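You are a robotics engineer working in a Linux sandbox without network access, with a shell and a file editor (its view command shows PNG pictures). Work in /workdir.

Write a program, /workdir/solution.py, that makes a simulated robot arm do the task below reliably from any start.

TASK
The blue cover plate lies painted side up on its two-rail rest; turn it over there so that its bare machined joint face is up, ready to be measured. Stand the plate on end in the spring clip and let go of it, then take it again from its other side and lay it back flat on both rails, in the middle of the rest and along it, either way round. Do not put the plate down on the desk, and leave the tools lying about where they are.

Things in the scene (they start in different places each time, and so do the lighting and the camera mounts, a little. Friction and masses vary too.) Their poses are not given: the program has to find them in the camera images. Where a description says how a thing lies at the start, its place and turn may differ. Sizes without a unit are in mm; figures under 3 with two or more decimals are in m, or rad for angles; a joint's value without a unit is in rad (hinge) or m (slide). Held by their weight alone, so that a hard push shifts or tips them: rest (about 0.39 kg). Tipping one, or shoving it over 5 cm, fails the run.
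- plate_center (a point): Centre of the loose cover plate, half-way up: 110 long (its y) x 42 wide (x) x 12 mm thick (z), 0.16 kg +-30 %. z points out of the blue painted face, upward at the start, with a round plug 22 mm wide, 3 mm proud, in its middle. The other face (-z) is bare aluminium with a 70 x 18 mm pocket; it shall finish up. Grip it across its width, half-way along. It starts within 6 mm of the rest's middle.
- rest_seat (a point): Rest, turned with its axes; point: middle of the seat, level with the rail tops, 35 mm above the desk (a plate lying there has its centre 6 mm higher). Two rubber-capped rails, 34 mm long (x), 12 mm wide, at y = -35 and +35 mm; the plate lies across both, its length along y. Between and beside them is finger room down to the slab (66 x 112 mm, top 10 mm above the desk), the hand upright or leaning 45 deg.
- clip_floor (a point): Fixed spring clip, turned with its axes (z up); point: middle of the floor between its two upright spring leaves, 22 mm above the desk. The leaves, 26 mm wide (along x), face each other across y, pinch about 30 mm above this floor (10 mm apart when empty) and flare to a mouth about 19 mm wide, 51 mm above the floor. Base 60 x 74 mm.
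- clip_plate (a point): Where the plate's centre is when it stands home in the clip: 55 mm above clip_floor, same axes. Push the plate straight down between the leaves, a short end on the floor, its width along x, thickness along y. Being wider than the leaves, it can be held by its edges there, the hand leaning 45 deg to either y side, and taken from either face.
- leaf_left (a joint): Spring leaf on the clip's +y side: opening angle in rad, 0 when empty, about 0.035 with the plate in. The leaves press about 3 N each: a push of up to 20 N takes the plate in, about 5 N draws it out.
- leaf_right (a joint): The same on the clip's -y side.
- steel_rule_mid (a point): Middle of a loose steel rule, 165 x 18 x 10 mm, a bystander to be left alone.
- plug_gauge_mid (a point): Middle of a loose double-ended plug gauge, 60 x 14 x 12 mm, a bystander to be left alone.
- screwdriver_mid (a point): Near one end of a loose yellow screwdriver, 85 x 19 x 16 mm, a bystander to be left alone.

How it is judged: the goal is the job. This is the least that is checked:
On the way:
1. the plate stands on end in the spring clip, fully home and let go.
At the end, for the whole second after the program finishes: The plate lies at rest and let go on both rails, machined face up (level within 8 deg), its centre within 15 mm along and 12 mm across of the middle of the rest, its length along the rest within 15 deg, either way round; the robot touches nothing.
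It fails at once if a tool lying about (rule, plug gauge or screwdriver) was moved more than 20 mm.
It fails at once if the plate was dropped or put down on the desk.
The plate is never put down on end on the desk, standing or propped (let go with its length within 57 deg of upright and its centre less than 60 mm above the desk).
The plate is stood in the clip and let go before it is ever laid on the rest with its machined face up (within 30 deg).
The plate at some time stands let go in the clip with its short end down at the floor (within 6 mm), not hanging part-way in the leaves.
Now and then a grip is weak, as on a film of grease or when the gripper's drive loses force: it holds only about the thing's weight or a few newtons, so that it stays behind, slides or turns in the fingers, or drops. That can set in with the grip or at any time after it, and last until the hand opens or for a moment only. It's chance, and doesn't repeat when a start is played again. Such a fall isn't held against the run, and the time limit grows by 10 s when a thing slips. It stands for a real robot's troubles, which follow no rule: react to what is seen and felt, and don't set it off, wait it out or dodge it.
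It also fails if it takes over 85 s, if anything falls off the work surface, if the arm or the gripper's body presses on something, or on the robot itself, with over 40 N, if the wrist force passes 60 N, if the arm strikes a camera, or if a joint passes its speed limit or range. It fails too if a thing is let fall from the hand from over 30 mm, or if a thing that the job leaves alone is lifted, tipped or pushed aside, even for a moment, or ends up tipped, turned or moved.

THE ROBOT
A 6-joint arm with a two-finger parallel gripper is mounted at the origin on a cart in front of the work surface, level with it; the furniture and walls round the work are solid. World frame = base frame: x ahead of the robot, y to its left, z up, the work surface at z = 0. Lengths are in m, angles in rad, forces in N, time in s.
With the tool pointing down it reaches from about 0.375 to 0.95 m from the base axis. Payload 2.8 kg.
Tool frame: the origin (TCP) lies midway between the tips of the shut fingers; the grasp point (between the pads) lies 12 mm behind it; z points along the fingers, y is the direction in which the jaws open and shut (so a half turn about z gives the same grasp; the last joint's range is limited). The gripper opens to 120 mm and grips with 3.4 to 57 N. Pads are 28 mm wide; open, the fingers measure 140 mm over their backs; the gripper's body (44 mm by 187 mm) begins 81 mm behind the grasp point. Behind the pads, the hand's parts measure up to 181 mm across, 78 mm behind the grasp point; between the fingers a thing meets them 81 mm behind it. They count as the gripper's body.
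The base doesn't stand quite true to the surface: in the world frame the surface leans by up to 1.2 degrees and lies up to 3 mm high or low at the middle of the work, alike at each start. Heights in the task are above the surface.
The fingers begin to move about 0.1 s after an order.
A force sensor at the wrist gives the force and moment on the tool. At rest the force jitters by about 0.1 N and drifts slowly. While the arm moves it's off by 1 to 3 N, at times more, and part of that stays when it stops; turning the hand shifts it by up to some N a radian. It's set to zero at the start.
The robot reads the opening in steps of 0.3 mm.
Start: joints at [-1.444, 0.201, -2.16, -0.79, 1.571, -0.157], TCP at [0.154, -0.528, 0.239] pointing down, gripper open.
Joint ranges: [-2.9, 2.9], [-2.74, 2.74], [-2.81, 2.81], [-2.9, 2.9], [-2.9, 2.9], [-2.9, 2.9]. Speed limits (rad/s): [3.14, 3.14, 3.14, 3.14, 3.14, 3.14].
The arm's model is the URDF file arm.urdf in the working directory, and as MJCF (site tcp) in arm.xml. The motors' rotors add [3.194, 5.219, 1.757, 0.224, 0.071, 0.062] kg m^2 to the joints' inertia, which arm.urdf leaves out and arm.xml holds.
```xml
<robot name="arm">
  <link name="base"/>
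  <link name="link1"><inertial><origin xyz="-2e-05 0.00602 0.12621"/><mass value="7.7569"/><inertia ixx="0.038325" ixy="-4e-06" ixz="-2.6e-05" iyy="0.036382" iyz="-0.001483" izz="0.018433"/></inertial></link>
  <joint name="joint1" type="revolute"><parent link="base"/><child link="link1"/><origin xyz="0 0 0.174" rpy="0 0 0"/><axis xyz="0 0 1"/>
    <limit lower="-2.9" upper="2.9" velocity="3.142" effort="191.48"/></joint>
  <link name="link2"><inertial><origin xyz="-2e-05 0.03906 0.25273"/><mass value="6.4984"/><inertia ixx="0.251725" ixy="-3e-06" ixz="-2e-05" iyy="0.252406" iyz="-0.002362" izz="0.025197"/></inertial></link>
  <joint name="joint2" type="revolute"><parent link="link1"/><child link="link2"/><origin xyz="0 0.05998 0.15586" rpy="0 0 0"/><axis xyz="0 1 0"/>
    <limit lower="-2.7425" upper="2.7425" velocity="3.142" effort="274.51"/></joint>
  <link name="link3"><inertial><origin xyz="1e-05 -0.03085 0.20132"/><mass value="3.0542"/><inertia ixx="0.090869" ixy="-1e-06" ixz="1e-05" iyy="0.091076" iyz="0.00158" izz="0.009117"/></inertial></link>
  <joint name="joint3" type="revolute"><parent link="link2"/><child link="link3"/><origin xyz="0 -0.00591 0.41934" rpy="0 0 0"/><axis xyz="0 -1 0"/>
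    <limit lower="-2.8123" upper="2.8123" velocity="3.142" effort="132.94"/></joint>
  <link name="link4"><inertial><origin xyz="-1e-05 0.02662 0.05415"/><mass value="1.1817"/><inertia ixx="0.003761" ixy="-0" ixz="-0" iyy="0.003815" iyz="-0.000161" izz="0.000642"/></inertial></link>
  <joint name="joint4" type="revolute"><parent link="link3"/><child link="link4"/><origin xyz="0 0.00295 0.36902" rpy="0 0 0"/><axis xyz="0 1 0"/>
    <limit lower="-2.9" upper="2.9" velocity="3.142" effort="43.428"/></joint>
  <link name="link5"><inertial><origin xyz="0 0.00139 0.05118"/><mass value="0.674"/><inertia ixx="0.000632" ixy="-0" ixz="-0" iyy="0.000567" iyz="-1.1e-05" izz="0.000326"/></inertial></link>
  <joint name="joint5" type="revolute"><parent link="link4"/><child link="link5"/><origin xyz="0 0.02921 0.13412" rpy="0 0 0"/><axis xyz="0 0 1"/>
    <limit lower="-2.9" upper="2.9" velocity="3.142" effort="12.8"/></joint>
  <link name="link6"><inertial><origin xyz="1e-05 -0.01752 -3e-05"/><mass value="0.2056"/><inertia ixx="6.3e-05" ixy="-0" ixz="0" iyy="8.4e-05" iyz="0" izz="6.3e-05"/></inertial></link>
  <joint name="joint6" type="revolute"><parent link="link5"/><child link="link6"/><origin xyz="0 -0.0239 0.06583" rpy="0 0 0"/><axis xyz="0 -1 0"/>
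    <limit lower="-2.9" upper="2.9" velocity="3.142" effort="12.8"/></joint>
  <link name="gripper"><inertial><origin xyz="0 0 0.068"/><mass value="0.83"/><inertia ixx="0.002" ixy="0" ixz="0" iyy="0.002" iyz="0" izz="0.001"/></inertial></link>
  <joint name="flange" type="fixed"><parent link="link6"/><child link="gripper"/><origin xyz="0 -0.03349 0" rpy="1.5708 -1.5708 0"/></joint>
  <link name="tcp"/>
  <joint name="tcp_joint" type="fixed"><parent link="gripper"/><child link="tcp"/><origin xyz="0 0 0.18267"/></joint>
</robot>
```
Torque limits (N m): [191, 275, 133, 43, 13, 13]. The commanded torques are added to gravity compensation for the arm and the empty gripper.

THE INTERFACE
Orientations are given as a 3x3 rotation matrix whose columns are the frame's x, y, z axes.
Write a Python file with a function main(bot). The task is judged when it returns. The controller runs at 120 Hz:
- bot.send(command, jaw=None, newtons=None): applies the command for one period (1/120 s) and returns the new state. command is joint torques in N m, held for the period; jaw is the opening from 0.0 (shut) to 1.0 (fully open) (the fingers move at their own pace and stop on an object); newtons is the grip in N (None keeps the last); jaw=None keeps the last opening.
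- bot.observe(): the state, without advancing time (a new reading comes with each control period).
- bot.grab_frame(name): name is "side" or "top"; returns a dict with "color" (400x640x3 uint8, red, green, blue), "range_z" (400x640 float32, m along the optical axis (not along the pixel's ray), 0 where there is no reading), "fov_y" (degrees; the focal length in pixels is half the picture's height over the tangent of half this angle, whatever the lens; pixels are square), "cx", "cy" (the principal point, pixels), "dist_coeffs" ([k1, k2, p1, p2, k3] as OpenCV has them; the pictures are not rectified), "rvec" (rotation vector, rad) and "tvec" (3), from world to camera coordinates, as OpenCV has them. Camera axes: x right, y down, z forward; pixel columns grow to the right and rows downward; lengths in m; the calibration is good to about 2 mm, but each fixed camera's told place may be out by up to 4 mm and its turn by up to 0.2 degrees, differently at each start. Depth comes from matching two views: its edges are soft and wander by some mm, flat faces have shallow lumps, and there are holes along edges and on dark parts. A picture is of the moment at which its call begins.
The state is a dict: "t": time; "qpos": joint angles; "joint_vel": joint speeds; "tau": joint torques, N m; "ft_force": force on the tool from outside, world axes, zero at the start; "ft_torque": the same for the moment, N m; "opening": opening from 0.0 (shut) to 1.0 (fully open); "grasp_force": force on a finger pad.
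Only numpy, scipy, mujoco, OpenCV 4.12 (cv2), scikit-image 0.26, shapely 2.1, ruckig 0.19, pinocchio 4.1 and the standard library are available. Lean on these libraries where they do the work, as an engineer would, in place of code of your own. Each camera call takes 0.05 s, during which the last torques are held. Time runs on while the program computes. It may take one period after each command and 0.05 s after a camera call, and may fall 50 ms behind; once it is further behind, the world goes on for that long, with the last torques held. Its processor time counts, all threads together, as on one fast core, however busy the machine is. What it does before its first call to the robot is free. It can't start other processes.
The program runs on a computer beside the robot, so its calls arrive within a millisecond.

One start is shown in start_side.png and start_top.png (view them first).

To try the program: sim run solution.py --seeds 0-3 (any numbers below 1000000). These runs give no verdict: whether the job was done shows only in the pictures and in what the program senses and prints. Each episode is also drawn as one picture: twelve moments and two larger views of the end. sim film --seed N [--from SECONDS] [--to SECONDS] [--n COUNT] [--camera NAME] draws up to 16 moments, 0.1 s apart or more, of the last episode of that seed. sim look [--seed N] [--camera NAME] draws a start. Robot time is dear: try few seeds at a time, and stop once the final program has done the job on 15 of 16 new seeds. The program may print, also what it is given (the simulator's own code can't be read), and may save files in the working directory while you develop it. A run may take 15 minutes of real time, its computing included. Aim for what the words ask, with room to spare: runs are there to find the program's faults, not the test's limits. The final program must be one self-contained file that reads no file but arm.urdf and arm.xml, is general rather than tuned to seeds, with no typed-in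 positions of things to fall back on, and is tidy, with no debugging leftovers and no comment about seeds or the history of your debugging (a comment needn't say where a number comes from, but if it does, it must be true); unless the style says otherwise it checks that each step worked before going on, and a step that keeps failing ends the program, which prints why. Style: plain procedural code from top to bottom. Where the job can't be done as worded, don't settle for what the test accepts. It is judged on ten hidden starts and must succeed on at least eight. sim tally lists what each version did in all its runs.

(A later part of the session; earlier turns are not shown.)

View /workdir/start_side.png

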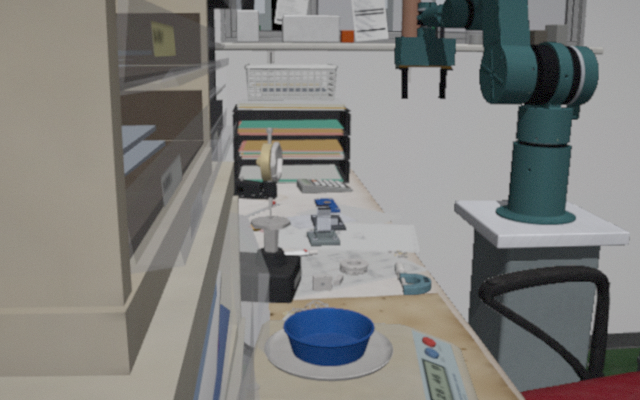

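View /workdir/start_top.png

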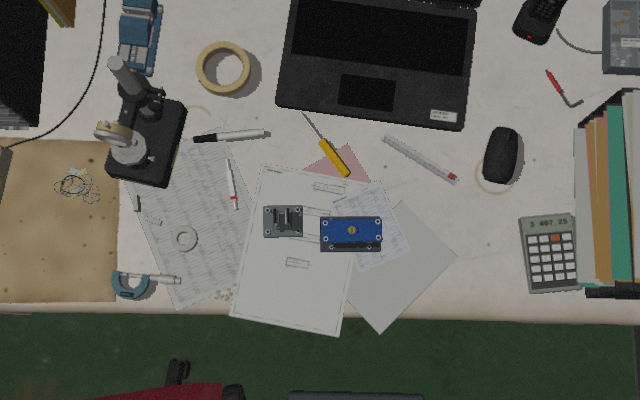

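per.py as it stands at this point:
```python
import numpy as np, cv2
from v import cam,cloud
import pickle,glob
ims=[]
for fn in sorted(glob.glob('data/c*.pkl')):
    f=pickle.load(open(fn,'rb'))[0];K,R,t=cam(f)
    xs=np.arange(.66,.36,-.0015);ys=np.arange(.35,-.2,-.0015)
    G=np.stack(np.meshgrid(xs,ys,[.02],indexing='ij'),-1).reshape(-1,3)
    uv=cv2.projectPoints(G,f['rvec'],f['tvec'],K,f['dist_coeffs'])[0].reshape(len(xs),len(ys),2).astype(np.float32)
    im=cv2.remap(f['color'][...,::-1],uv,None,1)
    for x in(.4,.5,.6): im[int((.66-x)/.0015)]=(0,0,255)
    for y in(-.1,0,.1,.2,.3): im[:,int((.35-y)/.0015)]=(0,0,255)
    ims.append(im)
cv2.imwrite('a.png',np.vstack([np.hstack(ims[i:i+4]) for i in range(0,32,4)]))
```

```bash
cd /workdir; cat > solution.py <<'E'
"""Turn the cover plate over on its rest by way of the spring clip.

The program looks where the plate is, moves it one stage on (into the clip, then
onto the rest) and looks again, so a plate that slipped or fell is taken up from
wherever it is seen.  Poses are 4x4 matrices in the world as the top camera sees
it; the arm's offset in that world is measured on the way.  "Hand" is the tool
frame moved to the grasp point.
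"""
import itertools
from types import SimpleNamespace

import cv2
import mujoco
import numpy as np
import ruckig
from numpy.linalg import inv, norm
from scipy.interpolate import CubicSpline
from scipy.optimize import approx_fprime, least_squares
from scipy.spatial.transform import Rotation

# Parts (m).
PLATE = np.array([0.042, 0.110, 0.012])
PLUG_TOP = 0.009                    # above the plate's centre
PAINT_EDGE = -0.002                 # the plate's sides are blue from here up
SLAB = np.array([0.066, 0.112, 0.010])
CLIP_BASE = np.array([0.060, 0.074, 0.012])
REST_HEIGHT = 0.041                 # plate centre above the desk, on the rest
CLIP_HEIGHT = 0.077                 # plate centre above the desk, home in the clip
CLIP_DEPTH = 0.051                  # from the clip's mouth to its floor
CLIP_TOP = 0.073

# Robot.
DT = 1 / 120
JAW_SPAN = 0.120
JAW_ROOM = 0.030                    # how much wider than the plate the jaws open
GRIP_FORCE = 50.0
TIP = 0.012                         # fingertips beyond the grasp point
TRAVEL_HEIGHT = 0.20                # the empty hand clears a plate in the clip
PARK = (0.32, -0.25, 0.25)          # the arm is out of both cameras' way
MAX_LEAN = np.radians(63)
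BANDWIDTH = 30.0
WRIST_STIFFNESS = np.array([0, 0, 0, 250, 80, 50.0])
WRIST_DAMPING = np.array([0, 0, 0, 5, 1.5, 1.0])
DRY_FRICTION = np.array([9.0, 15.5, 6.5, 2.1, 0.65, 0.62])
VISCOUS_FRICTION = np.array([4.5, 8.0, 4.2, 1.5, 0.45, 0.45])
MAX_TORQUE = np.array([120, 160, 90, 30, 10, 10.0])
MAX_MOVES = 8

MODEL = mujoco.MjModel.from_xml_path("arm.xml")
MODEL.opt.gravity[:] = 0            # the robot compensates gravity itself
DATA = mujoco.MjData(MODEL)
cv2.setNumThreads(1)


class Failure(Exception):
    """The job cannot go on."""


# ---------------------------------------------------------------- geometry

def pose(position=(0, 0, 0), rotation=np.eye(3)):
    T = np.eye(4)
    T[:3, :3], T[:3, 3] = rotation, position
    return T


def turn(axis, angle):
    return pose(rotation=Rotation.from_euler(axis, angle).as_matrix())


def apply(T, points):
    return points @ T[:3, :3].T + T[:3, 3]


def unit(v):
    return v / norm(v)


def angle_between(a, b):
    return np.arccos(np.clip(a @ b, -1, 1))


def grid(xs, ys, zs):
    return np.array(list(itertools.product(xs, ys, zs)), float)


def corners(size):
    return grid(*[(-s / 2, s / 2) for s in size])


def height(scene, T):
    return (T[:3, 3] - scene.desk[:3, 3]) @ scene.up


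def raised(scene, T, distance):
    return pose(scene.up * distance) @ T


def at_height(scene, T, level):
    return raised(scene, T, level - height(scene, T))


PLATE_CORNERS = corners(PLATE)
HAND_DOWN = turn("x", np.pi) @ turn("z", np.pi / 2)
HALF_TURN = turn("z", np.pi)
# The four ways the plate can stand in the clip's frame.
STANDING = [spin @ turn("x", a) for spin in (pose(), HALF_TURN) for a in (np.pi / 2, -np.pi / 2)]


# ---------------------------------------------------------------- kinematics

def forward(q):
    """Hand pose in the base frame."""
    DATA.qpos[:] = q
    mujoco.mj_kinematics(MODEL, DATA)
    R = DATA.site_xmat[0].reshape(3, 3)
    return pose(DATA.site_xpos[0] - TIP * R[:, 2], R)


def refine_joints(T, q):
    """Newton's method from q to the hand pose T; None if it does not get there."""
    J, quat, error = np.zeros((6, 6)), np.zeros(4), np.zeros(6)
    for _ in range(30):
        hand = forward(q)
        error[:3] = T[:3, 3] - hand[:3, 3]
        mujoco.mju_mat2Quat(quat, (T[:3, :3] @ hand[:3, :3].T).ravel())
        mujoco.mju_quat2Vel(error[3:], quat, 1)
        if abs(error).max() < 1e-6:
            return q
        mujoco.mj_comPos(MODEL, DATA)
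        mujoco.mj_jac(MODEL, DATA, J[:3], J[3:], hand[:3, 3].copy(), MODEL.site_bodyid[0])
        dq = np.linalg.solve(J, error)
        q = q + dq * min(1, 0.5 / abs(dq).max())
    return None


def solve_joints(arm, hand):
    """Elbow-up joint angles within range for a hand pose, or None."""
    T = pose(-arm.origin) @ hand
    wrist = apply(T, np.array([0, 0, -0.23]))
    q = np.array([np.arctan2(wrist[1], wrist[0]) - 0.2, 0.6, -2.1, -1.1, 1.57, 0])
    spin = forward(q)[:3, :3].T @ T[:3, :3]
    q[5] = np.arctan2(spin[1, 0] - spin[0, 1], spin[0, 0] + spin[1, 1])
    q = refine_joints(T, q)
    if q is None:
        return None
    q[5] = (q[5] + np.pi) % (2 * np.pi) - np.pi
    in_range = (abs(q) < MODEL.jnt_range[:, 1] - 0.1).all()
    return q if in_range and q[2] < -0.3 and 0.3 < q[4] < 2.8 else None


def route(q_from, q_to):
    """Joint knots that take the hand along a straight line, or None."""
    p_from, p_to = forward(q_from)[:3, 3], forward(q_to)[:3, 3]
    knots = []
    for s in np.linspace(0, 1, 9):
        q = q_from + s * (q_to - q_from)
        q = refine_joints(pose(p_from + s * (p_to - p_from), forward(q)[:3, :3]), q)
        if q is None or (abs(q) > MODEL.jnt_range[:, 1] - 0.05).any():
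            return None
        knots.append(q)
    return np.array(knots)


def hand_pose(arm):
    return pose(arm.origin) @ forward(arm.state["qpos"])


# ---------------------------------------------------------------- motion

def connect(bot):
    state = bot.observe()
    return SimpleNamespace(bot=bot, state=state, q=np.array(state["qpos"]), speed=np.zeros(6),
                           integral=np.zeros(6), force=np.zeros(3), opening=JAW_SPAN,
                           origin=np.zeros(3), calibrated=False)


def tick(arm, q_next):
    """One period of computed-torque control towards q_next."""
    speed = (q_next - arm.q) / DT
    error = arm.q - arm.state["qpos"]
    speed_error = (arm.speed + speed) / 2 - arm.state["joint_vel"]
    arm.integral += 4 * DT * error
    error = error + arm.integral
    DATA.qpos[:], DATA.qvel[:] = arm.state["qpos"], speed
    DATA.qacc[:] = (speed - arm.speed) / DT + BANDWIDTH ** 2 * error + 1.6 * BANDWIDTH * speed_error
    mujoco.mj_inverse(MODEL, DATA)
    torque = (DATA.qfrc_inverse + WRIST_STIFFNESS * error + WRIST_DAMPING * speed_error
              + DRY_FRICTION * np.tanh(speed / 0.01) + VISCOUS_FRICTION * speed)
    arm.state = arm.bot.send(np.clip(torque, -MAX_TORQUE, MAX_TORQUE), arm.opening / JAW_SPAN, GRIP_FORCE)
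    arm.q, arm.speed = q_next, speed
    arm.force += 0.4 * (arm.state["ft_force"] - arm.force)


def hold(arm, seconds):
    for _ in range(round(seconds / DT)):
        tick(arm, arm.q)


def move(arm, hand, speed=0.5, limit=15.0, stop=None):
    """Move the hand in a straight line.  Brakes and returns False if the force
    changes by more than `limit` or stop(change of force) is true."""
    goal = solve_joints(arm, hand)
    knots = None if goal is None else route(arm.q, goal)
    if knots is None:
        raise Failure(f"the arm cannot reach {hand[:3, 3].round(3)}")
    path = CubicSpline(np.linspace(0, 1, len(knots)), knots)
    length = norm(forward(goal)[:3, 3] - forward(arm.q)[:3, 3]) + 1e-4
    sweep = abs(np.diff(knots, axis=0)).max() * (len(knots) - 1) + 1e-4
    timer, request, now = ruckig.Ruckig(1, DT), ruckig.InputParameter(1), ruckig.OutputParameter(1)
    request.target_position = [1.0]
    request.max_velocity = [min(speed / length, 1.8 / sweep)]
    request.max_acceleration = [min(1.3 / length, 4.5 / sweep)]
    request.max_jerk = [request.max_acceleration[0] * (8 if speed > 0.05 else 40)]
    zero, arrived, running = arm.force.copy(), True, True
    arm.state = arm.bot.observe()
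    while running:
        running = timer.update(request, now) == ruckig.Result.Working
        now.pass_to_input(request)
        tick(arm, path(now.new_position[0]))
        felt = arm.force - zero
        if arrived and (norm(felt) > limit or (stop and stop(felt))):
            arrived = False
            request.control_interface = ruckig.ControlInterface.Velocity
    return arrived


def shift(arm, offset, **options):
    return move(arm, pose(arm.origin + offset) @ forward(arm.q), **options)


def lower_to_touch(arm, scene, distance, speed=0.015):
    """Go down slowly by at most `distance`; True if something was met."""
    hold(arm, 0.15)
    return not shift(arm, -scene.up * distance, speed=speed, stop=lambda felt: felt @ scene.up > 3.5)


def upright_hand(arm, T):
    """Of the two downward hand poses with the jaws along T's x, the nearer one."""
    def wrist_turn(hand):
        q = solve_joints(arm, hand)
        return np.inf if q is None else abs(q[5] - arm.q[5])
    return min((T @ HAND_DOWN, T @ HAND_DOWN @ HALF_TURN), key=wrist_turn)


def travel(arm, hand):
    if not move(arm, hand):
        raise Failure("the empty hand ran into something")


def park(arm):
    travel(arm, upright_hand(arm, pose(PARK)))


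def jaw_gap(arm):
    return arm.state["opening"] * JAW_SPAN


def close_jaws(arm, width):
    """Close gently on something `width` wide; True if it is held."""
    while arm.opening > width - 0.006:
        arm.opening -= 0.08 * DT
        tick(arm, arm.q)
    arm.opening = 0.0
    hold(arm, 0.3)
    return abs(jaw_gap(arm) - width) < 0.003


def open_jaws(arm, opening):
    arm.opening = opening
    hold(arm, 0.4)


# ---------------------------------------------------------------- cameras

RAYS = {}


def grab_view(arm, name, count):
    """The mean of a few frames, with the camera's pose and the ray of each pixel."""
    frames = [arm.bot.grab_frame(name) for _ in range(count)]
    frame = frames[0]
    rows, cols = frame["range_z"].shape
    focal = rows / 2 / np.tan(np.radians(frame["fov_y"]) / 2)
    K = np.array([[focal, 0, frame["cx"]], [0, focal, frame["cy"]], [0, 0, 1]])
    lens = np.asarray(frame["dist_coeffs"], float)
    if name not in RAYS:
        pixels = np.dstack(np.meshgrid(np.arange(cols), np.arange(rows))).astype(np.float32)
        flat = cv2.undistortPoints(pixels.reshape(-1, 1, 2), K, lens).reshape(rows, cols, 2)
        RAYS[name] = np.dstack([flat, np.ones((rows, cols), np.float32)])
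    ranges = np.array([f["range_z"] for f in frames])
    readings = (ranges > 0).sum(0)
    color = np.mean([f["color"] for f in frames], axis=0, dtype=np.float32)
    red, green, blue = cv2.split(color)
    tint = (blue - np.maximum(red, green)) / np.maximum(red + green + blue + 30, 150)
    rotation = cv2.Rodrigues(np.asarray(frame["rvec"], float))[0]
    return SimpleNamespace(name=name, K=K, lens=lens, rays=RAYS[name],
                           camera=inv(pose(np.ravel(frame["tvec"]), rotation)),
                           range=np.where(readings > 0, ranges.sum(0) / np.maximum(readings, 1), np.nan),
                           grey=(red + green + blue) / 3, blue=np.clip((tint - 0.05) / 0.08, 0, 1))


def look(arm, side_shift, count=2):
    """Top and side views, taken with the arm at rest."""
    hold(arm, 0.15)
    top, side = grab_view(arm, "top", count), grab_view(arm, "side", 1)
    side.camera[:3, 3] += side_shift
    arm.state = arm.bot.observe()
    return top, side


def project(view, points):
    local = (points.reshape(-1, 3) - view.camera[:3, 3]) @ view.camera[:3, :3]
    pixels = cv2.projectPoints(local, np.zeros(3), np.zeros(3), view.K, view.lens)[0]
    return pixels.reshape(points.shape[:-1] + (2,))


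def cloud(view, frame):
    """The point seen at each pixel, in the given frame."""
    return apply(inv(frame) @ view.camera, view.rays * view.range[..., None])


# ---------------------------------------------------------------- finding the fixtures

CELL = 0.002
MAP_CORNER = np.array([0.25, -0.6])
MAP_SHAPE = (350, 600)


def find_desk(top):
    points = cloud(top, pose())[::3, ::3].reshape(-1, 3)
    points = points[(norm(points[:, :2], axis=1) < 0.8) & (abs(points[:, 2]) < 0.025)]
    A = np.c_[points[:, :2], np.ones(len(points))]
    inliers = np.ones(len(points), bool)
    for tolerance in (0.008, 0.006, 0.004, 0.004, 0.004, 0.004):
        plane = np.linalg.lstsq(A[inliers], points[inliers, 2], rcond=None)[0]
        inliers = abs(A @ plane - points[:, 2]) < tolerance
    tilt = Rotation.align_vectors([unit(np.r_[-plane[:2], 1])], [[0, 0, 1]])[0]
    return pose((0, 0, plane[2]), tilt.as_matrix())


def cells(points):
    """Height-map indices of points given in the desk's frame."""
    index = np.rint((points[..., :2] - MAP_CORNER) / CELL).astype(int)
    return tuple(np.moveaxis(np.clip(index, 0, np.array(MAP_SHAPE) - 1), -1, 0))


def height_map(top, desk):
    points = cloud(top, desk).reshape(-1, 3)
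    points = points[np.isfinite(points[:, 2])]
    heights = np.zeros(MAP_SHAPE, np.float32)
    np.maximum.at(heights, cells(points), points[:, 2].astype(np.float32))
    return cv2.medianBlur(heights, 3)


def paint(heights, T, size, level):
    """Set the height map over a rectangle given in the desk's frame."""
    outline = np.array(cells(apply(T, corners(size)))).T[:, ::-1]
    cv2.fillConvexPoly(heights, cv2.convexHull(outline.astype(np.int32)), level)


def fit_outline(top, T, size):
    """Slide and turn a dark box lying on the desk until its outline meets the
    edges in the picture.  Returns its pose and the share of the outline found."""
    darkness = -np.log(top.grey + 5)
    box = corners(size)
    nudges = [pose((1e-3, 0, 0)), pose((0, 1e-3, 0)), turn("z", 1e-3)]
    for reach in (5, 3, 2, 2):
        pixels = project(top, apply(T, box))
        hull = cv2.convexHull(pixels.astype(np.float32), returnPoints=False)[:, 0]
        points, normals = [], []
        for a, b in zip(hull, np.roll(hull, -1)):
            edge = pixels[b] - pixels[a]
            if norm(edge) > 10:
                along = np.arange(3, norm(edge) - 3)[:, None] / norm(edge)
                points += list(box[a] + along * (box[b] - box[a]))
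                normals += [unit(edge[::-1] * (1, -1))] * len(along)
        points, normals = np.array(points), np.array(normals)
        pixels = project(top, apply(T, points))
        steps = np.arange(-reach - 1, reach + 1.1, 0.25)
        across = (pixels[:, None] + steps[:, None] * normals[:, None]).astype(np.float32)
        profiles = cv2.remap(darkness, across, None, cv2.INTER_LINEAR)
        strength, steps = np.maximum(profiles[:, :-6] - profiles[:, 6:], 0) ** 4, steps[3:-3]
        strength = strength * (abs(steps - steps[strength.argmax(1), None]) < 1.3)
        offsets = strength @ steps / (strength.sum(1) + 1e-20)
        J = np.stack([((project(top, apply(T @ n, points)) - pixels) * normals).sum(1) for n in nudges], 1)
        fit = least_squares(lambda x: J @ x - offsets, np.zeros(3), lambda x: J.copy(),
                            loss="cauchy", f_scale=0.5)
        T = T @ pose((fit.x[0] * 1e-3, fit.x[1] * 1e-3, 0)) @ turn("z", fit.x[2] * 1e-3)
    return T, np.mean(abs(fit.fun) < 0.75)


def find_clip(top, desk, heights):
    """Pose of clip_plate: match the clip's shape in the height map, then its base's outline."""
    half = 25
    X, Y = np.mgrid[-half:half + 1, -half:half + 1] * CELL
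    matches = []
    for yaw in np.radians(np.arange(-90, 90, 10)):
        x, y = abs(X * np.cos(yaw) + Y * np.sin(yaw)), abs(Y * np.cos(yaw) - X * np.sin(yaw))
        shape = CLIP_BASE[2] * ((x < CLIP_BASE[0] / 2) & (y < CLIP_BASE[1] / 2))
        shape += (x < 0.013) * np.select([y <= 0.006, y < 0.017], [0.02, 0.055])
        shape = cv2.GaussianBlur(shape.astype(np.float32), (0, 0), 1)
        misfit, _, (col, row), _ = cv2.minMaxLoc(cv2.matchTemplate(heights, shape, cv2.TM_SQDIFF))
        matches.append((misfit, yaw, MAP_CORNER + (np.array([row, col]) + half) * CELL))
    _, yaw, centre = min(matches, key=lambda match: match[0])
    base, share = fit_outline(top, desk @ pose((*centre, CLIP_BASE[2] / 2)) @ turn("z", yaw), CLIP_BASE)
    if share < 0.6:
        raise Failure("the clip was not found")
    return base @ pose((0, 0, CLIP_HEIGHT - CLIP_BASE[2] / 2))


def find_rest(top, guess):
    """Pose of a plate lying in the middle of the rest; the guess if the slab is not seen well."""
    to_slab = pose((0, 0, SLAB[2] / 2 - REST_HEIGHT))
    slab, share = fit_outline(top, guess @ to_slab, SLAB)
    return slab @ inv(to_slab) if share > 0.7 else guess


# ---------------------------------------------------------------- finding the plate

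def paint_pattern():
    """The plate's blue (1) and other (0) patches in drawing order: vertices, and
    for each patch its rows of them, its normal and its value."""
    def disc(x, y, z, radius):
        return [(x + radius * np.cos(a), y + radius * np.sin(a), z) for a in np.arange(8) * np.pi / 4]
    x, y, z = PLATE / 2
    patches = [(grid((-x, x), (-y, y), [z]), (0, 0, 1), 1),
               (grid((-0.009, 0.009), (-0.035, 0.035), [PAINT_EDGE - 0.002]), (0, 0, -1), 1)]
    for s in (-1, 1):
        patches += [(grid([s * x], (-y, y), (PAINT_EDGE, z)), (s, 0, 0), 1),
                    (grid((-x, x), [s * y], (PAINT_EDGE, z)), (0, s, 0), 1),
                    (disc(0.0145, s * 0.0475, z, 0.0042), (0, 0, 1), 0),
                    (disc(-0.0145, s * 0.0475, z, 0.0042), (0, 0, 1), 0)]
    patches.append((disc(0, 0, PLUG_TOP, 0.0072), (0, 0, 1), 0))
    vertices, table = [], []
    for points, normal, value in patches:
        order = [0, 1, 3, 2] if len(points) == 4 else range(len(points))
        table.append((slice(len(vertices), len(vertices) + len(points)), np.array(normal), value))
        vertices += [points[i] for i in order]
    return np.array(vertices), table


PATTERN_VERTICES, PATTERN = paint_pattern()
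WINDOW = 104        # pixels round the plate that are compared


def window(view, point):
    """The part of a view round a point."""
    corner = np.rint(project(view, point)).astype(int) - WINDOW // 2
    corner = np.clip(corner, 0, np.array(view.blue.shape[::-1]) - WINDOW)
    area = np.s_[corner[1]:corner[1] + WINDOW, corner[0]:corner[0] + WINDOW]
    return SimpleNamespace(view=view, corner=corner, blue=view.blue[area], grey=view.grey[area],
                           range=view.range[area], rays=view.rays[area] @ view.camera[:3, :3].T)


def draw_plate(win, T):
    """Where the window would show blue with the plate at T."""
    fine = 3
    pixels = project(win.view, apply(T, PATTERN_VERTICES)) - win.corner
    pixels = np.rint(((pixels + 0.5) * fine - 0.5) * 16).astype(np.int32)
    eye = unit((win.view.camera[:3, 3] - T[:3, 3]) @ T[:3, :3])
    canvas = np.zeros((WINDOW * fine, WINDOW * fine), np.uint8)
    for rows, normal, value in PATTERN:
        if normal @ eye > (0.15 if normal[2] < 0 else 0):    # the pocket's rim hides it at a graze
            cv2.fillConvexPoly(canvas, pixels[rows], 255 * value, shift=4)
    return cv2.resize(canvas, (WINDOW, WINDOW), interpolation=cv2.INTER_AREA).astype(np.float32) / 255


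def compare_ranges(win, T):
    """Weight of each pixel (low where something may hide the plate at T), and the
    measured points that lie well inside the plate's outline."""
    eye = (win.view.camera[:3, 3] - T[:3, 3]) @ T[:3, :3]
    rays = win.rays @ T[:3, :3] + 1e-9
    entries = (-np.sign(rays) * PLATE / 2 - eye) / rays
    entry, leave = entries.max(2), (entries + PLATE / abs(rays)).min(2)
    behind = win.range - np.clip(entry, norm(eye) * 0.9, (norm(eye) + 0.06) / norm(rays, axis=2))
    slack = 0.008 if win.view.name == "top" else 0.025
    weight = np.select([win.blue > 0.3, (behind < -slack) | (win.grey < 32), behind < slack], [1, 0, 0.4], 1)
    inside = cv2.erode((entry < leave).astype(np.uint8), np.ones((5, 5))) > 0
    inside &= (abs(behind) < 0.015) & (win.grey > 32) & (win.view.name == "top")
    return weight.astype(np.float32), win.view.camera[:3, 3] + win.rays[inside] * win.range[inside, None]


def fit_plate(windows, T, axes, blurs=(3.0, 1.5, 0.8)):
    """Move the plate from T, and turn it about the given world axes, until it looks
    as it does in the windows."""
    axes = np.reshape(axes, (-1, 3))

    def moved(x):       # x is in mm and degrees
        rotation = cv2.Rodrigues(np.radians(x[3:] @ axes))[0]
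        return pose(T[:3, 3] + x[:3] / 1000, rotation @ T[:3, :3])

    def residuals(x, blur, ranges):
        plate, parts = moved(x), [0.1 * x]
        for win, (weight, points) in zip(windows, ranges):
            difference = cv2.GaussianBlur((draw_plate(win, plate) - win.blue) * weight, (0, 0), blur)
            gaps = (abs((points - plate[:3, 3]) @ plate[:3, :3]) - PLATE / 2).max(1)
            parts += [2 * np.sqrt(blur) * difference[::2, ::2].ravel(), 30 * gaps]
        return np.concatenate(parts)

    def jacobian(x, *args):
        return approx_fprime(x - 0.15, residuals, 0.9, *args)

    x = np.zeros(3 + len(axes))
    for blur in blurs:
        args = blur, [compare_ranges(win, moved(x)) for win in windows]
        for _ in range(4):
            step = np.linalg.lstsq(jacobian(x, *args), -residuals(x, *args), rcond=None)[0]
            x = x + step * min(1, 8 / (abs(step).max() + 1e-9))
            if abs(step).max() < 0.15 * blur:
                break
    return moved(x)


def mismatch(windows, T):
    """Wrongly predicted pixels as a share of the blue ones."""
    wrong = 0
    for win in windows:
        difference = (draw_plate(win, T) - win.blue) * np.sqrt(compare_ranges(win, T)[0])
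        wrong += (cv2.GaussianBlur(difference, (0, 0), 1) ** 2).sum()
    return wrong / (sum(win.blue.sum() for win in windows) + 1)


def best_fit(windows, guesses, axes):
    rough = [fit_plate(windows, T, axes, blurs=(3.0,)) for T in guesses]
    rough.sort(key=lambda T: mismatch(windows, T))
    return min((fit_plate(windows, T, axes) for T in rough[:2]), key=lambda T: mismatch(windows, T))


def blue_patches(top, desk):
    """Points, in the desk's frame, of each patch of the plate's blue within reach; largest first."""
    points = cloud(top, desk)
    mask = (top.blue > 0.7) & (norm(points[..., :2], axis=2) < 0.8) & (points[..., 2] < 0.2)
    count, labels = cv2.connectedComponents(cv2.dilate(mask.astype(np.uint8), np.ones((3, 3))))
    patches = [points[mask][labels[mask] == label] for label in range(1, count)]
    return sorted((p for p in patches if len(p) > 60), key=len, reverse=True)


def find_plate_on_rest(top, desk):
    """The plate lying blue side up at the height of the rails."""
    for points in blue_patches(top, desk):
        centre, (a, b), angle = cv2.minAreaRect(points[:, :2].astype(np.float32))
        if a > b:
            a, b, angle = b, a, angle + 90
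        if norm([a, b] - PLATE[:2]) < 0.02:
            guess = desk @ pose((*centre, REST_HEIGHT)) @ turn("z", np.radians((angle + 90) % 180 - 90))
            plate = fit_plate([window(top, guess[:3, 3])], guess, desk[:3, 2])
            return plate
    raise Failure("the plate was not found")


def find_loose_plate(views, scene):
    """The plate in whatever pose it has come to rest."""
    for points in blue_patches(views[0], scene.desk)[:3]:
        points = apply(scene.desk, points)
        centre = points.mean(0)
        along = np.linalg.svd(points - centre, full_matrices=False)[2][0]
        across = unit(np.cross(along, scene.up))
        flat = pose(centre, np.c_[across, along, np.cross(across, along)])
        guesses = [flat @ pose((0, 0, -drop)) @ turn("y", roll * np.pi / 2)
                   for roll, drop in ((0, 0.006), (2, 0.003), (1, 0.015), (-1, 0.015))]
        crest = np.percentile((points - scene.desk[:3, 3]) @ scene.up, 90)
        if crest > 0.085:
            if norm((centre - scene.clip[:3, 3])[:2]) < 0.04:
                stand, guesses = scene.clip, []
            else:
                stand = pose(centre, np.c_[np.cross(across, scene.up), across, scene.up])
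            guesses += [at_height(scene, stand, crest - PLATE[1] / 2) @ way for way in STANDING[:2]]
        windows = [window(view, guesses[0][:3, 3]) for view in views]
        plate = best_fit(windows, guesses, np.eye(3))
        if mismatch(windows, plate) < 0.3:
            return plate
    return None


def find_held_plate(arm, scene, grip):
    """The plate's pose as seen in the hand; as expected from `grip` if it is hidden."""
    views = look(arm, scene.side_shift, count=1)
    hand = hand_pose(arm)
    expected, jaw_axis = hand @ grip, hand[:3, 1]
    windows = [window(view, expected[:3, 3]) for view in views]
    if sum(win.blue.sum() for win in windows) < 60:
        return expected
    plate = fit_plate(windows, expected, jaw_axis)
    if mismatch(windows, plate) > 0.12:
        guesses = [hand @ turn("y", a) @ grip for a in np.radians([-70, -30, 30, 70])]
        plate = best_fit(windows, [plate, raised(scene, expected, -0.025)] + guesses, jaw_axis)
    if mismatch(windows, plate) > 0.4:
        return expected
    if turned(plate, expected) < np.radians(3):
        plate = fit_plate(windows, pose(plate[:3, 3], expected[:3, :3]), [], blurs=(0.8,))
    # The jaws centre the plate, so an error along them is the camera's.
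    if windows[0].blue.sum() > 100:
        arm.origin += jaw_axis * ((plate - expected)[:3, 3] @ jaw_axis)
    return plate


def turned(A, B):
    return Rotation.from_matrix(A[:3, :3].T @ B[:3, :3]).magnitude()


def in_clip(scene, plate):
    """True if the plate's lower end is between the leaves or just over their mouth."""
    local = inv(scene.clip) @ plate
    foot = local[:3, 3] - np.sign(local[2, 1]) * local[:3, 1] * PLATE[1] / 2
    return abs(local[2, 1]) > 0.95 and abs(local[0, 0]) > 0.95 and abs(foot[0]) < 0.015 and abs(foot[1]) < 0.006


def home_in_clip(scene, plate):
    return in_clip(scene, plate) and height(scene, plate) - CLIP_HEIGHT < 0.004


def turned_over_on_rest(scene, plate):
    local = inv(scene.rest) @ plate
    return (local[2, 2] < -np.cos(np.radians(5)) and abs(local[1, 1]) > np.cos(np.radians(8))
            and (abs(local[:3, 3]) < (0.007, 0.008, 0.005)).all())


def squared_up(scene, plate):
    """Drop the small tilt that the cameras give a plate held square by the rest or the clip."""
    if in_clip(scene, plate):
        square = min((scene.clip @ way for way in STANDING), key=lambda T: turned(T, plate))[:3, :3]
    elif abs(height(scene, plate) - REST_HEIGHT) < 0.005:
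        normal = scene.up * np.sign(plate[:3, 2] @ scene.up)
        square = Rotation.align_vectors([normal], [plate[:3, 2]])[0].as_matrix() @ plate[:3, :3]
    else:
        return plate
    square = pose(plate[:3, 3], square)
    return square if turned(square, plate) < np.radians(3) else plate


# ---------------------------------------------------------------- planning

BODY_POINTS = grid((-0.022, 0.022), np.linspace(-0.094, 0.094, 13), (-0.078, -0.1, -0.125, -0.15))
LINKS = [(1, 0.039, 0.42), (2, -0.031, 0.37), (3, 0.027, 0.2)]      # joint, side offset, length
LINK_RADIUS = 0.055


def obstacles(scene):
    """Height maps of everything but the plate, grown for the fingers, the hand's body and the arm."""
    heights = scene.clutter.copy()
    rest, clip = inv(scene.desk) @ scene.rest, inv(scene.desk) @ scene.clip
    paint(heights, rest, SLAB, SLAB[2])
    for y in (-0.035, 0.035):
        paint(heights, rest @ pose((0, y, 0)), (0.034, 0.012, 0), REST_HEIGHT - PLATE[2] / 2)
    paint(heights, clip, CLIP_BASE, CLIP_BASE[2])
    paint(heights, clip, (0.026, 0.036, 0), CLIP_TOP)
    sizes = (2 * round(margin / CELL) + 1 for margin in (0.002, 0.010, LINK_RADIUS))
    return [cv2.dilate(heights, cv2.getStructuringElement(cv2.MORPH_ELLIPSE, (n, n))) for n in sizes]


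def above(scene, heights, points, margin):
    points = apply(inv(scene.desk), points)
    return (points[:, 2] > heights[cells(points)] + margin).all()


def finger_points(width):
    """Points on the edges of the fingers, over their whole way from open to gripping."""
    ys = np.linspace(width / 2, (width + JAW_ROOM) / 2 + 0.010, 6)
    return np.r_[grid((-0.014, 0.014), np.r_[-ys, ys], np.linspace(-0.06, TIP, 13)),
                 grid((-0.007, 0, 0.007), np.r_[-ys, ys], [TIP])]


FINGER_POINTS = {width: finger_points(width) for width in (PLATE[0], PLATE[2])}


def hand_fits(scene, hand, width):
    return (above(scene, scene.maps[0], apply(hand, FINGER_POINTS[width]), 0.0005)
            and above(scene, scene.maps[1], apply(hand, BODY_POINTS), 0.008))


def link_points(arm, q):
    """Points along the middle of the arm's links, from the shoulder to the hand."""
    points = [apply(forward(q), grid([0], [0], (-0.16, -0.2, -0.24)))]
    for joint, side, length in LINKS:
        body = MODEL.jnt_bodyid[joint]
        line = np.linspace((0, side, 0), (0, side, length), 8)
        points.append(apply(pose(DATA.xpos[body], DATA.xmat[body].reshape(3, 3)), line))
    return np.vstack(points) + arm.origin


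def arm_fits(arm, scene, q):
    return (above(scene, scene.maps[2], link_points(arm, q), LINK_RADIUS)
            and above(scene, scene.maps[1], apply(pose(arm.origin) @ forward(q), BODY_POINTS), 0.008))


def strain(q):
    """A cost that grows as the arm folds up on itself or nears the end of a joint's range."""
    return (np.maximum(abs(q) - (2.0, 1.3, 2.45, 2.1, 2.6, 2.4), 0) ** 2).sum() * 12


def hidden(arm, scene, q, point):
    """True if the arm is between the top camera and a point."""
    offsets = link_points(arm, q)[3:] - point
    return norm(np.cross(offsets, unit(scene.eye - point)), axis=1).min() < LINK_RADIUS + 0.025


def lean(scene, hand):
    return angle_between(-hand[:3, 2], scene.up)


def carry_height(grip):
    """Hand height at which the held plate clears the clip however it is turned."""
    return CLIP_TOP + 0.010 + norm(apply(grip, PLATE_CORNERS), axis=1).max()


def goals(scene, clipped):
    """Where the plate may go next, as (cost, fixture, pose)."""
    on_rest = [scene.rest, scene.rest @ HALF_TURN]
    places = [(20, "clip", scene.clip @ way) for way in STANDING] + [(40, "rest", T) for T in on_rest]
    if clipped:
        places += [(0, "rest", T @ turn("y", np.pi)) for T in on_rest]
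    return places


def grasps(scene, plate):
    """Ways to take the plate, as (cost, width, hand).  Across its width, in the middle, is best."""
    for cost, width, axis, offsets in ((0, PLATE[0], 0, (0, -0.015, 0.015, -0.03, 0.03)),
                                       (5, PLATE[2], 2, (-0.03, 0.03))):
        jaw_axis = plate[:3, axis]
        if abs(jaw_axis @ scene.up) > 0.75:
            continue
        down = -unit(scene.up - jaw_axis * (jaw_axis @ scene.up))
        straight = pose(rotation=np.c_[np.cross(jaw_axis, down), jaw_axis, down])
        for tilt, offset in itertools.product(np.radians(np.arange(-60, 61, 7.5)), offsets):
            centred = pose(apply(plate, np.array([0, offset, 0]))) @ straight @ turn("y", tilt)
            if apply(inv(centred) @ plate, PLATE_CORNERS)[:, 2].min() < -0.07:
                continue
            # Hold it less deep if need be, but with the fingertips past its middle.
            depth = TIP * np.cos(tilt) + 0.014 * abs(np.sin(tilt))
            for back in np.r_[0, np.arange(depth - 0.009, depth - 0.002, 0.0015)]:
                hand = pose(-down * back) @ centred
                if hand_fits(scene, hand, width):
                    for spin in (pose(), HALF_TURN):
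                        yield cost + 100 * abs(offset) + 100 * back, width, hand @ spin
                    break


def placing_cost(arm, scene, q_from, grip, width, fixture, target):
    """Cost of carrying the held plate from q_from to a target; infinite if that cannot be done."""
    hand = target @ inv(grip)
    if not hand_fits(scene, hand, width):
        return np.inf
    q_down, q_over = solve_joints(arm, hand), solve_joints(arm, at_height(scene, hand, carry_height(grip)))
    if q_down is None or q_over is None or abs(q_down - q_over).max() > 1.5:
        return np.inf
    knots = route(q_from, q_over)
    if knots is None or not all(arm_fits(arm, scene, q) for q in [q_down, *knots[2::2]]):
        return np.inf
    blind = hidden(arm, scene, q_over, raised(scene, target, 0.07)[:3, 3])
    return strain(q_down) + 0.6 * abs(q_over - q_from).max() + blind * (4 if fixture == "clip" else 0.5)


def taking_cost(arm, scene, hand):
    """Cost of reaching a grasp, and the joint angles once the plate is lifted from there."""
    stages = [solve_joints(arm, T) for T in (at_height(scene, hand, TRAVEL_HEIGHT), hand,
                                             at_height(scene, hand, 0.145))]
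    if any(q is None for q in stages) or abs(stages[0] - stages[1]).max() > 1.5:
        return np.inf, None
    knots = route(arm.q, stages[0])
    if knots is None or not all(arm_fits(arm, scene, q) for q in [*stages, *knots[4:8:2]]):
        return np.inf, None
    return strain(stages[1]) + 0.2 * abs(stages[0] - arm.q).max(), stages[2]


def plan_move(arm, scene, plate, clipped):
    """The best grasp and place to go with it, as (hand, width, fixture, target)."""
    options, places = [], goals(scene, clipped)
    for cost, width, hand in grasps(scene, plate):
        held = inv(plate) @ hand
        for goal_cost, fixture, target in places:
            leans = np.array([lean(scene, hand), lean(scene, target @ held)])
            if leans.max() < MAX_LEAN:
                options.append((cost + goal_cost + 3 * leans @ leans, hand, width, fixture, target))
    options.sort(key=lambda option: option[0])
    best, best_cost = None, np.inf
    for cost, hand, width, fixture, target in options:
        if cost + 0.8 > best_cost:
            break
        extra, q_lifted = taking_cost(arm, scene, hand)
        if cost + extra < best_cost:
            cost += extra + placing_cost(arm, scene, q_lifted, inv(hand) @ plate, width, fixture, target)
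            if cost < best_cost:
                best, best_cost = (hand, width, fixture, target), cost
    if best is None:
        raise Failure("there is no way to take the plate where it lies")
    return best


def replan_place(arm, scene, grip, width, clipped):
    """The best place for a plate that has shifted in the hand, as (fixture, target)."""
    q_from = solve_joints(arm, at_height(scene, hand_pose(arm), carry_height(grip)))
    options = []
    for cost, fixture, target in goals(scene, clipped):
        tilt = lean(scene, target @ inv(grip))
        if q_from is not None and tilt < MAX_LEAN + 0.2:
            cost += 3 * tilt ** 2 + placing_cost(arm, scene, q_from, grip, width, fixture, target)
            options.append((cost, fixture, target))
    cost, fixture, target = min(options, key=lambda option: option[0], default=(np.inf, None, None))
    if cost == np.inf:
        raise Failure("the plate has turned in the hand so that it cannot be set down")
    return fixture, target


# ---------------------------------------------------------------- steps of the job

def report(arm, text):
    print(f"{arm.state['t']:5.1f} s  {text}")


def survey(arm):
    """Find the desk, the plate, the rest and the clip, and map what else stands about."""
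    top, side = look(arm, np.zeros(3), count=3)
    desk = find_desk(top)
    heights = height_map(top, desk)
    scene = SimpleNamespace(desk=desk, up=desk[:3, 2], eye=top.camera[:3, 3])
    plate = at_height(scene, find_plate_on_rest(top, desk), REST_HEIGHT)
    scene.rest, scene.clip = find_rest(top, plate), find_clip(top, desk, heights)
    for T, size in ((scene.rest, SLAB), (scene.clip, CLIP_BASE)):
        paint(heights, inv(desk) @ T, size + 0.04, 0)
    scene.clutter = np.where(heights > 0.006, heights, 0).astype(np.float32)
    from_side = fit_plate([window(side, plate[:3, 3])], plate, [], blurs=(4.0, 3.0, 1.5, 0.8))
    scene.side_shift = (plate - from_side)[:3, 3]
    return scene, plate


def feel_height(arm, scene, plate):
    """Touch the plug with the shut fingers to tie the cameras' heights to the arm's."""
    park(arm)
    arm.opening = 0.0
    touching = upright_hand(arm, raised(scene, plate, PLUG_TOP + TIP))
    travel(arm, raised(scene, touching, 0.09))
    travel(arm, raised(scene, touching, 0.014))
    if not lower_to_touch(arm, scene, 0.028):
        raise Failure("the plate was not felt where it was seen")
    arm.origin += scene.up * (height(scene, touching) - height(scene, hand_pose(arm)))
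    shift(arm, scene.up * 0.08, limit=np.inf)


def take(arm, scene, hand, width):
    """Come down round the plate and grip it; True if it is held."""
    arm.opening = width + JAW_ROOM
    travel(arm, at_height(scene, hand, max(0.12, height(scene, hand) + 0.11)))
    slant = -unit(scene.up - hand[:3, 1] * (hand[:3, 1] @ scene.up))
    if not move(arm, pose(-slant * 0.035) @ hand, limit=10):
        return False
    hold(arm, 0.1)
    if not (move(arm, pose(-slant * 0.005) @ hand, speed=0.08, limit=6)
            and move(arm, hand, speed=0.02, limit=4)):
        if height(scene, hand_pose(arm)) - height(scene, hand) > 0.004:
            return False
        shift(arm, scene.up * 0.001, limit=np.inf)
    return close_jaws(arm, width)


def push_home(arm, scene, gap, width):
    """Push the held plate down the `gap` to the clip's floor.  False if it met the top of a leaf."""
    hold(arm, 0.1)
    floor = height(scene, hand_pose(arm)) - gap

    def left():
        return height(scene, hand_pose(arm)) - floor

    def blocked(felt):
        return felt @ scene.up > (10 if left() > CLIP_DEPTH - 0.005 else 23 if left() > 0.010 else 13)

    if not shift(arm, -scene.up * (gap + 0.006), speed=0.03, limit=30, stop=blocked):
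        return left() < CLIP_DEPTH - 0.015
    report(arm, "the fingers slid down the plate: gripping anew")
    open_jaws(arm, width + 0.006)
    close_jaws(arm, width)
    shift(arm, -scene.up * 0.036, speed=0.025, limit=22)
    return True


def lay_down(arm, scene, gap):
    """Lower the held plate by the `gap` onto what is under it.  False if it met something too high."""
    floor = height(scene, hand_pose(arm)) - gap
    if gap < 0.008 or shift(arm, -scene.up * (gap - 0.007), speed=0.1, limit=7):
        lower_to_touch(arm, scene, min(gap, 0.007) + 0.005)
    return height(scene, hand_pose(arm)) - floor < 0.008


def transfer(arm, scene, plate, clipped):
    """Move the plate one stage on.  Returns once it is out of the fingers or may be let go."""
    scene.maps = obstacles(scene)
    hand, width, fixture, target = plan_move(arm, scene, plate, clipped)
    report(arm, f"taking the plate to the {fixture}")
    if not take(arm, scene, hand, width):
        report(arm, "the grasp missed")
        return width

    def lost(_=None):
        return jaw_gap(arm) < width - 0.004

    # Lift it just clear and see that it came along.
    grip = inv(hand_pose(arm)) @ plate
    grip[1, 3] = 0
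    from_clip = in_clip(scene, plate)
    rise = CLIP_HEIGHT + CLIP_DEPTH + 0.012 - height(scene, plate) if from_clip else 0.015
    shift(arm, scene.up * rise, speed=0.12, limit=30, stop=lost)
    if lost():
        report(arm, "the plate stayed behind")
        return width
    seen = find_held_plate(arm, scene, grip)
    expected = hand_pose(arm) @ grip
    if norm((seen - expected)[:3, 3]) > 0.005 or turned(seen, expected) > np.radians(5):
        report(arm, "the plate slipped on lifting")
        if not from_clip:
            lay_down(arm, scene, rise)
            return width
        if in_clip(scene, seen) and push_home(arm, scene, height(scene, seen) - CLIP_HEIGHT, width):
            return width
        grip = inv(hand_pose(arm)) @ find_held_plate(arm, scene, grip)
        fixture, target = replan_place(arm, scene, grip, width, clipped)

    # Carry it over the fixture, see how it sits in the hand, and set it down.
    over_target = False
    for attempt in range(5):
        level = carry_height(grip)
        over = at_height(scene, target @ inv(grip), level)
        if not over_target:
            move(arm, at_height(scene, hand_pose(arm), level), limit=np.inf if attempt else 15, stop=lost)
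        if not lost() and move(arm, over, stop=lost) and fixture == "rest":
            move(arm, raised(scene, target, 0.025) @ inv(grip), speed=0.25, limit=8, stop=lost)
        if not lost():
            seen = find_held_plate(arm, scene, grip)
        if lost():
            report(arm, "the plate fell out of the fingers")
            return width
        expected = hand_pose(arm) @ grip
        error = (seen - expected)[:3, 3]
        slipped = turned(seen, expected) > 0.01 or norm(error) > (0.006 if arm.calibrated else 0.016)
        if fixture == "clip" and not slipped and not arm.calibrated:
            arm.origin += target[:3, 2] * (error @ target[:3, 2])
            arm.calibrated = True
        grip = inv(hand_pose(arm)) @ seen
        over_target = False
        if slipped:
            report(arm, "the plate has shifted in the fingers")
        if turned(seen, target) > np.radians(20) or norm((seen - target)[:2, 3]) > 0.04:
            fixture, target = replan_place(arm, scene, grip, width, clipped)
            continue
        gap = CLIP_DEPTH + 0.008 if fixture == "clip" else 0.020
        if not move(arm, raised(scene, target, gap) @ inv(grip), speed=0.1, limit=8, stop=lost):
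            continue
        if push_home(arm, scene, gap, width) if fixture == "clip" else lay_down(arm, scene, gap):
            return width
        report(arm, f"the plate struck the {fixture} too high")
    raise Failure(f"the plate could not be set down on the {fixture}")


def let_go(arm, scene, width):
    """Open the hand, draw it up and take the arm out of view."""
    if jaw_gap(arm) > width - 0.004:
        open_jaws(arm, width + JAW_ROOM)
    move(arm, at_height(scene, hand_pose(arm), TRAVEL_HEIGHT), limit=np.inf)
    park(arm)


def find_plate_again(arm, scene):
    for _ in range(3):
        views = look(arm, scene.side_shift)
        plate = find_loose_plate(views, scene)
        if plate is not None:
            scene.rest = find_rest(views[0], scene.rest)
            return squared_up(scene, plate)
    raise Failure("the plate cannot be seen any more")


def main(bot):
    arm = connect(bot)
    try:
        scene, plate = survey(arm)
        feel_height(arm, scene, plate)
        clipped = False
        for _ in range(MAX_MOVES):
            width = transfer(arm, scene, plate, clipped)
            let_go(arm, scene, width)
            plate = find_plate_again(arm, scene)
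            if home_in_clip(scene, plate):
                clipped = True
                report(arm, "the plate stands home in the clip")
            if clipped and turned_over_on_rest(scene, plate):
                report(arm, "done: the plate lies on the rest, machined face up")
                return
        raise Failure(f"the job is not done after {MAX_MOVES} moves")
    except Failure as failure:
        report(arm, f"stopped: {failure}")
    finally:
        hold(arm, 0.1)
E
cat > t4.py <<'E'
import solution as S, numpy as np, pickle, glob, time, cv2
from types import SimpleNamespace as NS
np.set_printoptions(precision=1,suppress=True,linewidth=190)
Q0=np.array([-1.444,0.201,-2.16,-0.79,1.571,-0.157])
class Bot:
    def __init__(s,fr): s.fr=fr;s.i=0;s.q=Q0
    def observe(s): return dict(t=0,qpos=s.q,joint_vel=np.zeros(6),ft_force=np.zeros(3),opening=1)
    def send(s,*a): return s.observe()
    def grab_frame(s,n):
        s.i+=1
        return s.fr[-1] if n=='side' else s.fr[s.i%(len(s.fr)-1)]
def err(A,B): return (A-B)[:3,3]*1e3,np.degrees(S.Rotation.from_matrix(A[:3,:3]@B[:3,:3].T).as_rotvec())
if __name__=='__main__':
  for fn in sorted(glob.glob('data/c*.pkl')):
    arm=S.connect(Bot(pickle.load(open(fn,'rb'))));t=time.process_time();sc,P=S.survey(arm);t1=time.process_time()
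    vs=S.look(arm,sc.side_shift);L=S.find_loose_plate(vs,sc);t2=time.process_time()
    if L[1,1]*P[1,1]<0: L=L@S.HALF_TURN
    sc.maps=S.obstacles(sc);arm.q=S.solve_joints(arm,S.upright_hand(arm,S.raised(sc,P,.1)));o=[]
    pl=P
    for clipped in(False,True):
        h,w,f,T=S.plan_move(arm,sc,pl,clipped);h2=T@S.inv(pl)@h;qa,qb=S.solve_joints(arm,h),S.solve_joints(arm,h2);qo=S.solve_joints(arm,S.at_height(sc,h2,.143))
        o.append(f"{f} {np.degrees(S.lean(sc,h)):.0f} q4 {qa[3]:.1f},{qb[3]:.1f} q6 {qa[5]:.1f},{qb[5]:.1f} hid{int(S.hidden(arm,sc,qo,T[:3,3]+[0,0,.07]))}");pl=T;arm.q=S.solve_joints(arm,S.upright_hand(arm,S.pose(S.PARK)))
    print(sc.side_shift*1e3,*err(L,P),round(S.mismatch([S.window(v,P[:3,3]) for v in vs],L),3),o,np.round([t1-t,t2-t1,time.process_time()-t2],2))
E
OMP_NUM_THREADS=1 python t4.py
```

```text
[-3.6 -5.5  2.4] [0.4 0.1 0.7] [ 3.9 -6.7 -0.1] 0.021 ['clip 45 q4 -2.0,-1.4 q6 1.3,1.4 hid0', 'rest 45 q4 -0.7,-0.5 q6 2.2,0.6 hid0'] [0.6 0.6 0.5]
[-3.8 -9.9  9.1] [0.1 0.2 0.7] [ 2.2 -5.1 -0.4] 0.017 ['clip 45 q4 -1.0,-1.1 q6 -0.9,-2.0 hid0', 'rest 52 q4 -0.9,-1.8 q6 -1.1,-1.8 hid0'] [0.4 0.5 0.4]
[-1.7 -7.5  1.2] [0.2 0.1 0.4] [ 1.9 -5.8 -0.3] 0.014 ['clip 45 q4 -1.9,-1.6 q6 1.4,1.5 hid0', 'rest 45 q4 -0.6,-0.7 q6 2.3,0.7 hid0'] [0.4 0.5 0.5]
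[ 2.1 -2.5  6.6] [0.3 0.4 0.7] [ 2.  -8.8 -0.2] 0.013 ['clip 45 q4 -1.5,-1.9 q6 -1.8,-1.8 hid0', 'rest 45 q4 -0.5,-0.9 q6 -2.5,-1.0 hid0'] [0.4 0.5 0.4]
[-6.3  3.5  1.6] [-0.1  0.4  2.4] [ 4.  -4.9 -0.2] 0.022 ['clip 45 q4 -0.8,-0.9 q6 -0.9,-2.2 hid0', 'rest 45 q4 -1.3,-1.7 q6 -1.4,-1.7 hid0'] [0.4 0.5 0.4]
[2.9 1.2 7.9] [-0.7 -0.1 -0. ] [ 1.1 -5.4 -0.4] 0.025 ['clip 45 q4 -1.0,-0.8 q6 -1.0,-2.3 hid0', 'rest 45 q4 -1.5,-1.4 q6 -1.5,-1.9 hid0'] [0.4 0.5 0.4]
[-0.2 13.   4.1] [ 0.4 -0.1  0.1] [ 1.5 -9.5 -0.2] 0.012 ['clip 45 q4 -0.8,-0.7 q6 0.8,2.2 hid0', 'rest 45 q4 -1.5,-1.8 q6 1.4,1.5 hid0'] [0.4 0.6 0.4]
[0.1 7.6 3.7] [0.1 0.6 3.1] [ 4.4 -7.8  0.1] 0.019 ['clip 45 q4 -1.5,-1.0 q6 1.8,0.9 hid0', 'rest 45 q4 -1.4,-1.0 q6 1.8,0.9 hid0'] [0.4 0.5 0.4]
[-15.4  -7.8   1.6] [0.  1.2 1.9] [ 3.9 -5.4 -0.2] 0.027 ['clip 45 q4 -0.8,-1.1 q6 -0.8,-2.2 hid0', 'rest 45 q4 -1.3,-1.9 q6 -1.2,-1.7 hid0'] [0.4 0.6 0.5]
[-2.3 -0.3  4.4] [ 2.2  0.8 -0.4] [  9.6 -43.8  -3.3] 0.064 ['clip 45 q4 -1.3,-1.9 q6 -1.8,-1.9 hid0', 'rest 38 q4 -0.6,-0.8 q6 -2.4,-1.0 hid0'] [0.5 0.5 0.4]
[-3.2 -3.2 14.8] [0.4 0.5 1.6] [ 5.7 -7.5 -0.1] 0.023 ['clip 45 q4 -0.7,-1.2 q6 0.7,1.8 hid0', 'rest 45 q4 -0.9,-2.2 q6 1.0,1.4 hid0'] [0.4 0.5 0.4]
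[ 2.3 14.2 -0.9] [0.4 0.7 3. ] [  8.9 -17.6  -0.5] 0.037 ['clip 45 q4 -1.4,-0.7 q6 -1.3,-2.4 hid0', 'rest 45 q4 -1.8,-1.1 q6 -1.6,-2.2 hid0'] [0.4 0.5 0.4]
[-4.4 -5.2  0.5] [-0.3 -0.3  0.2] [ 2.9 -3.3 -0.1] 0.02 ['clip 45 q4 -1.2,-0.7 q6 -2.2,-1.0 hid0', 'rest 45 q4 -1.5,-1.5 q6 -1.8,-1.3 hid0'] [0.4 0.5 0.4]
[-5.6 -1.3  2. ] [0.3 0.4 0.8] [ 5.  -9.5  0.2] 0.013 ['clip 45 q4 -0.6,-1.0 q6 0.7,1.9 hid0', 'rest 45 q4 -1.0,-1.9 q6 1.2,1.4 hid0'] [0.4 0.5 0.4]
[ 4.6 13.4  8.6] [-0.7 -0.3 -0.1] [ 2.3 -5.3  0.7] 0.021 ['clip 45 q4 -1.1,-0.6 q6 -2.1,-0.9 hid0', 'rest 45 q4 -1.6,-1.4 q6 -1.6,-1.3 hid0'] [0.4 0.5 0.4]
[ 1.3 -6.4  6.1] [0.3 0.4 0.4] [ 1.8 -8.8 -0.4] 0.029 ['clip 45 q4 -0.7,-0.7 q6 -1.0,-2.4 hid0', 'rest 45 q4 -1.9,-1.5 q6 -1.6,-1.7 hid0'] [0.4 0.5 0.4]
[-2.7  4.5 -1.5] [0.4 1.7 1.3] [ 2.5 -7.6 -0.1] 0.064 ['clip 45 q4 -0.8,-0.7 q6 -0.9,-2.4 hid0', 'rest 45 q4 -1.9,-1.5 q6 -1.6,-1.7 hid0'] [0.5 0.5 0.4]
[-2.7  9.3  1.4] [ 0.3 -0.1  0.6] [ 1.  -7.2 -0.2] 0.012 ['clip 45 q4 -1.7,-0.7 q6 1.7,0.9 hid0', 'rest 45 q4 -1.4,-0.9 q6 1.7,0.8 hid0'] [0.4 0.5 0.4]
[-0.8 -7.7 -2.1] [-0.   0.   0.2] [ 3.2 -5.4  0.1] 0.025 ['clip 45 q4 -0.9,-0.9 q6 0.9,2.1 hid0', 'rest 45 q4 -1.3,-1.4 q6 1.3,1.8 hid0'] [0.4 0.5 0.4]
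[-4.3 -0.5  3.4] [ 0.4 -0.  -0.6] [ 0.7 -7.7 -0.8] 0.018 ['clip 45 q4 -1.1,-0.8 q6 -2.1,-1.0 hid0', 'rest 45 q4 -1.4,-1.3 q6 -1.8,-1.2 hid0'] [0.4 0.5 0.4]
Traceback (most recent call last):
  File "/workdir/t4.py", line 17, in <module>
    if L[1,1]*P[1,1]<0: L=L@S.HALF_TURN
       ~^^^^^
TypeError: 'NoneType' object is not subscriptable
```

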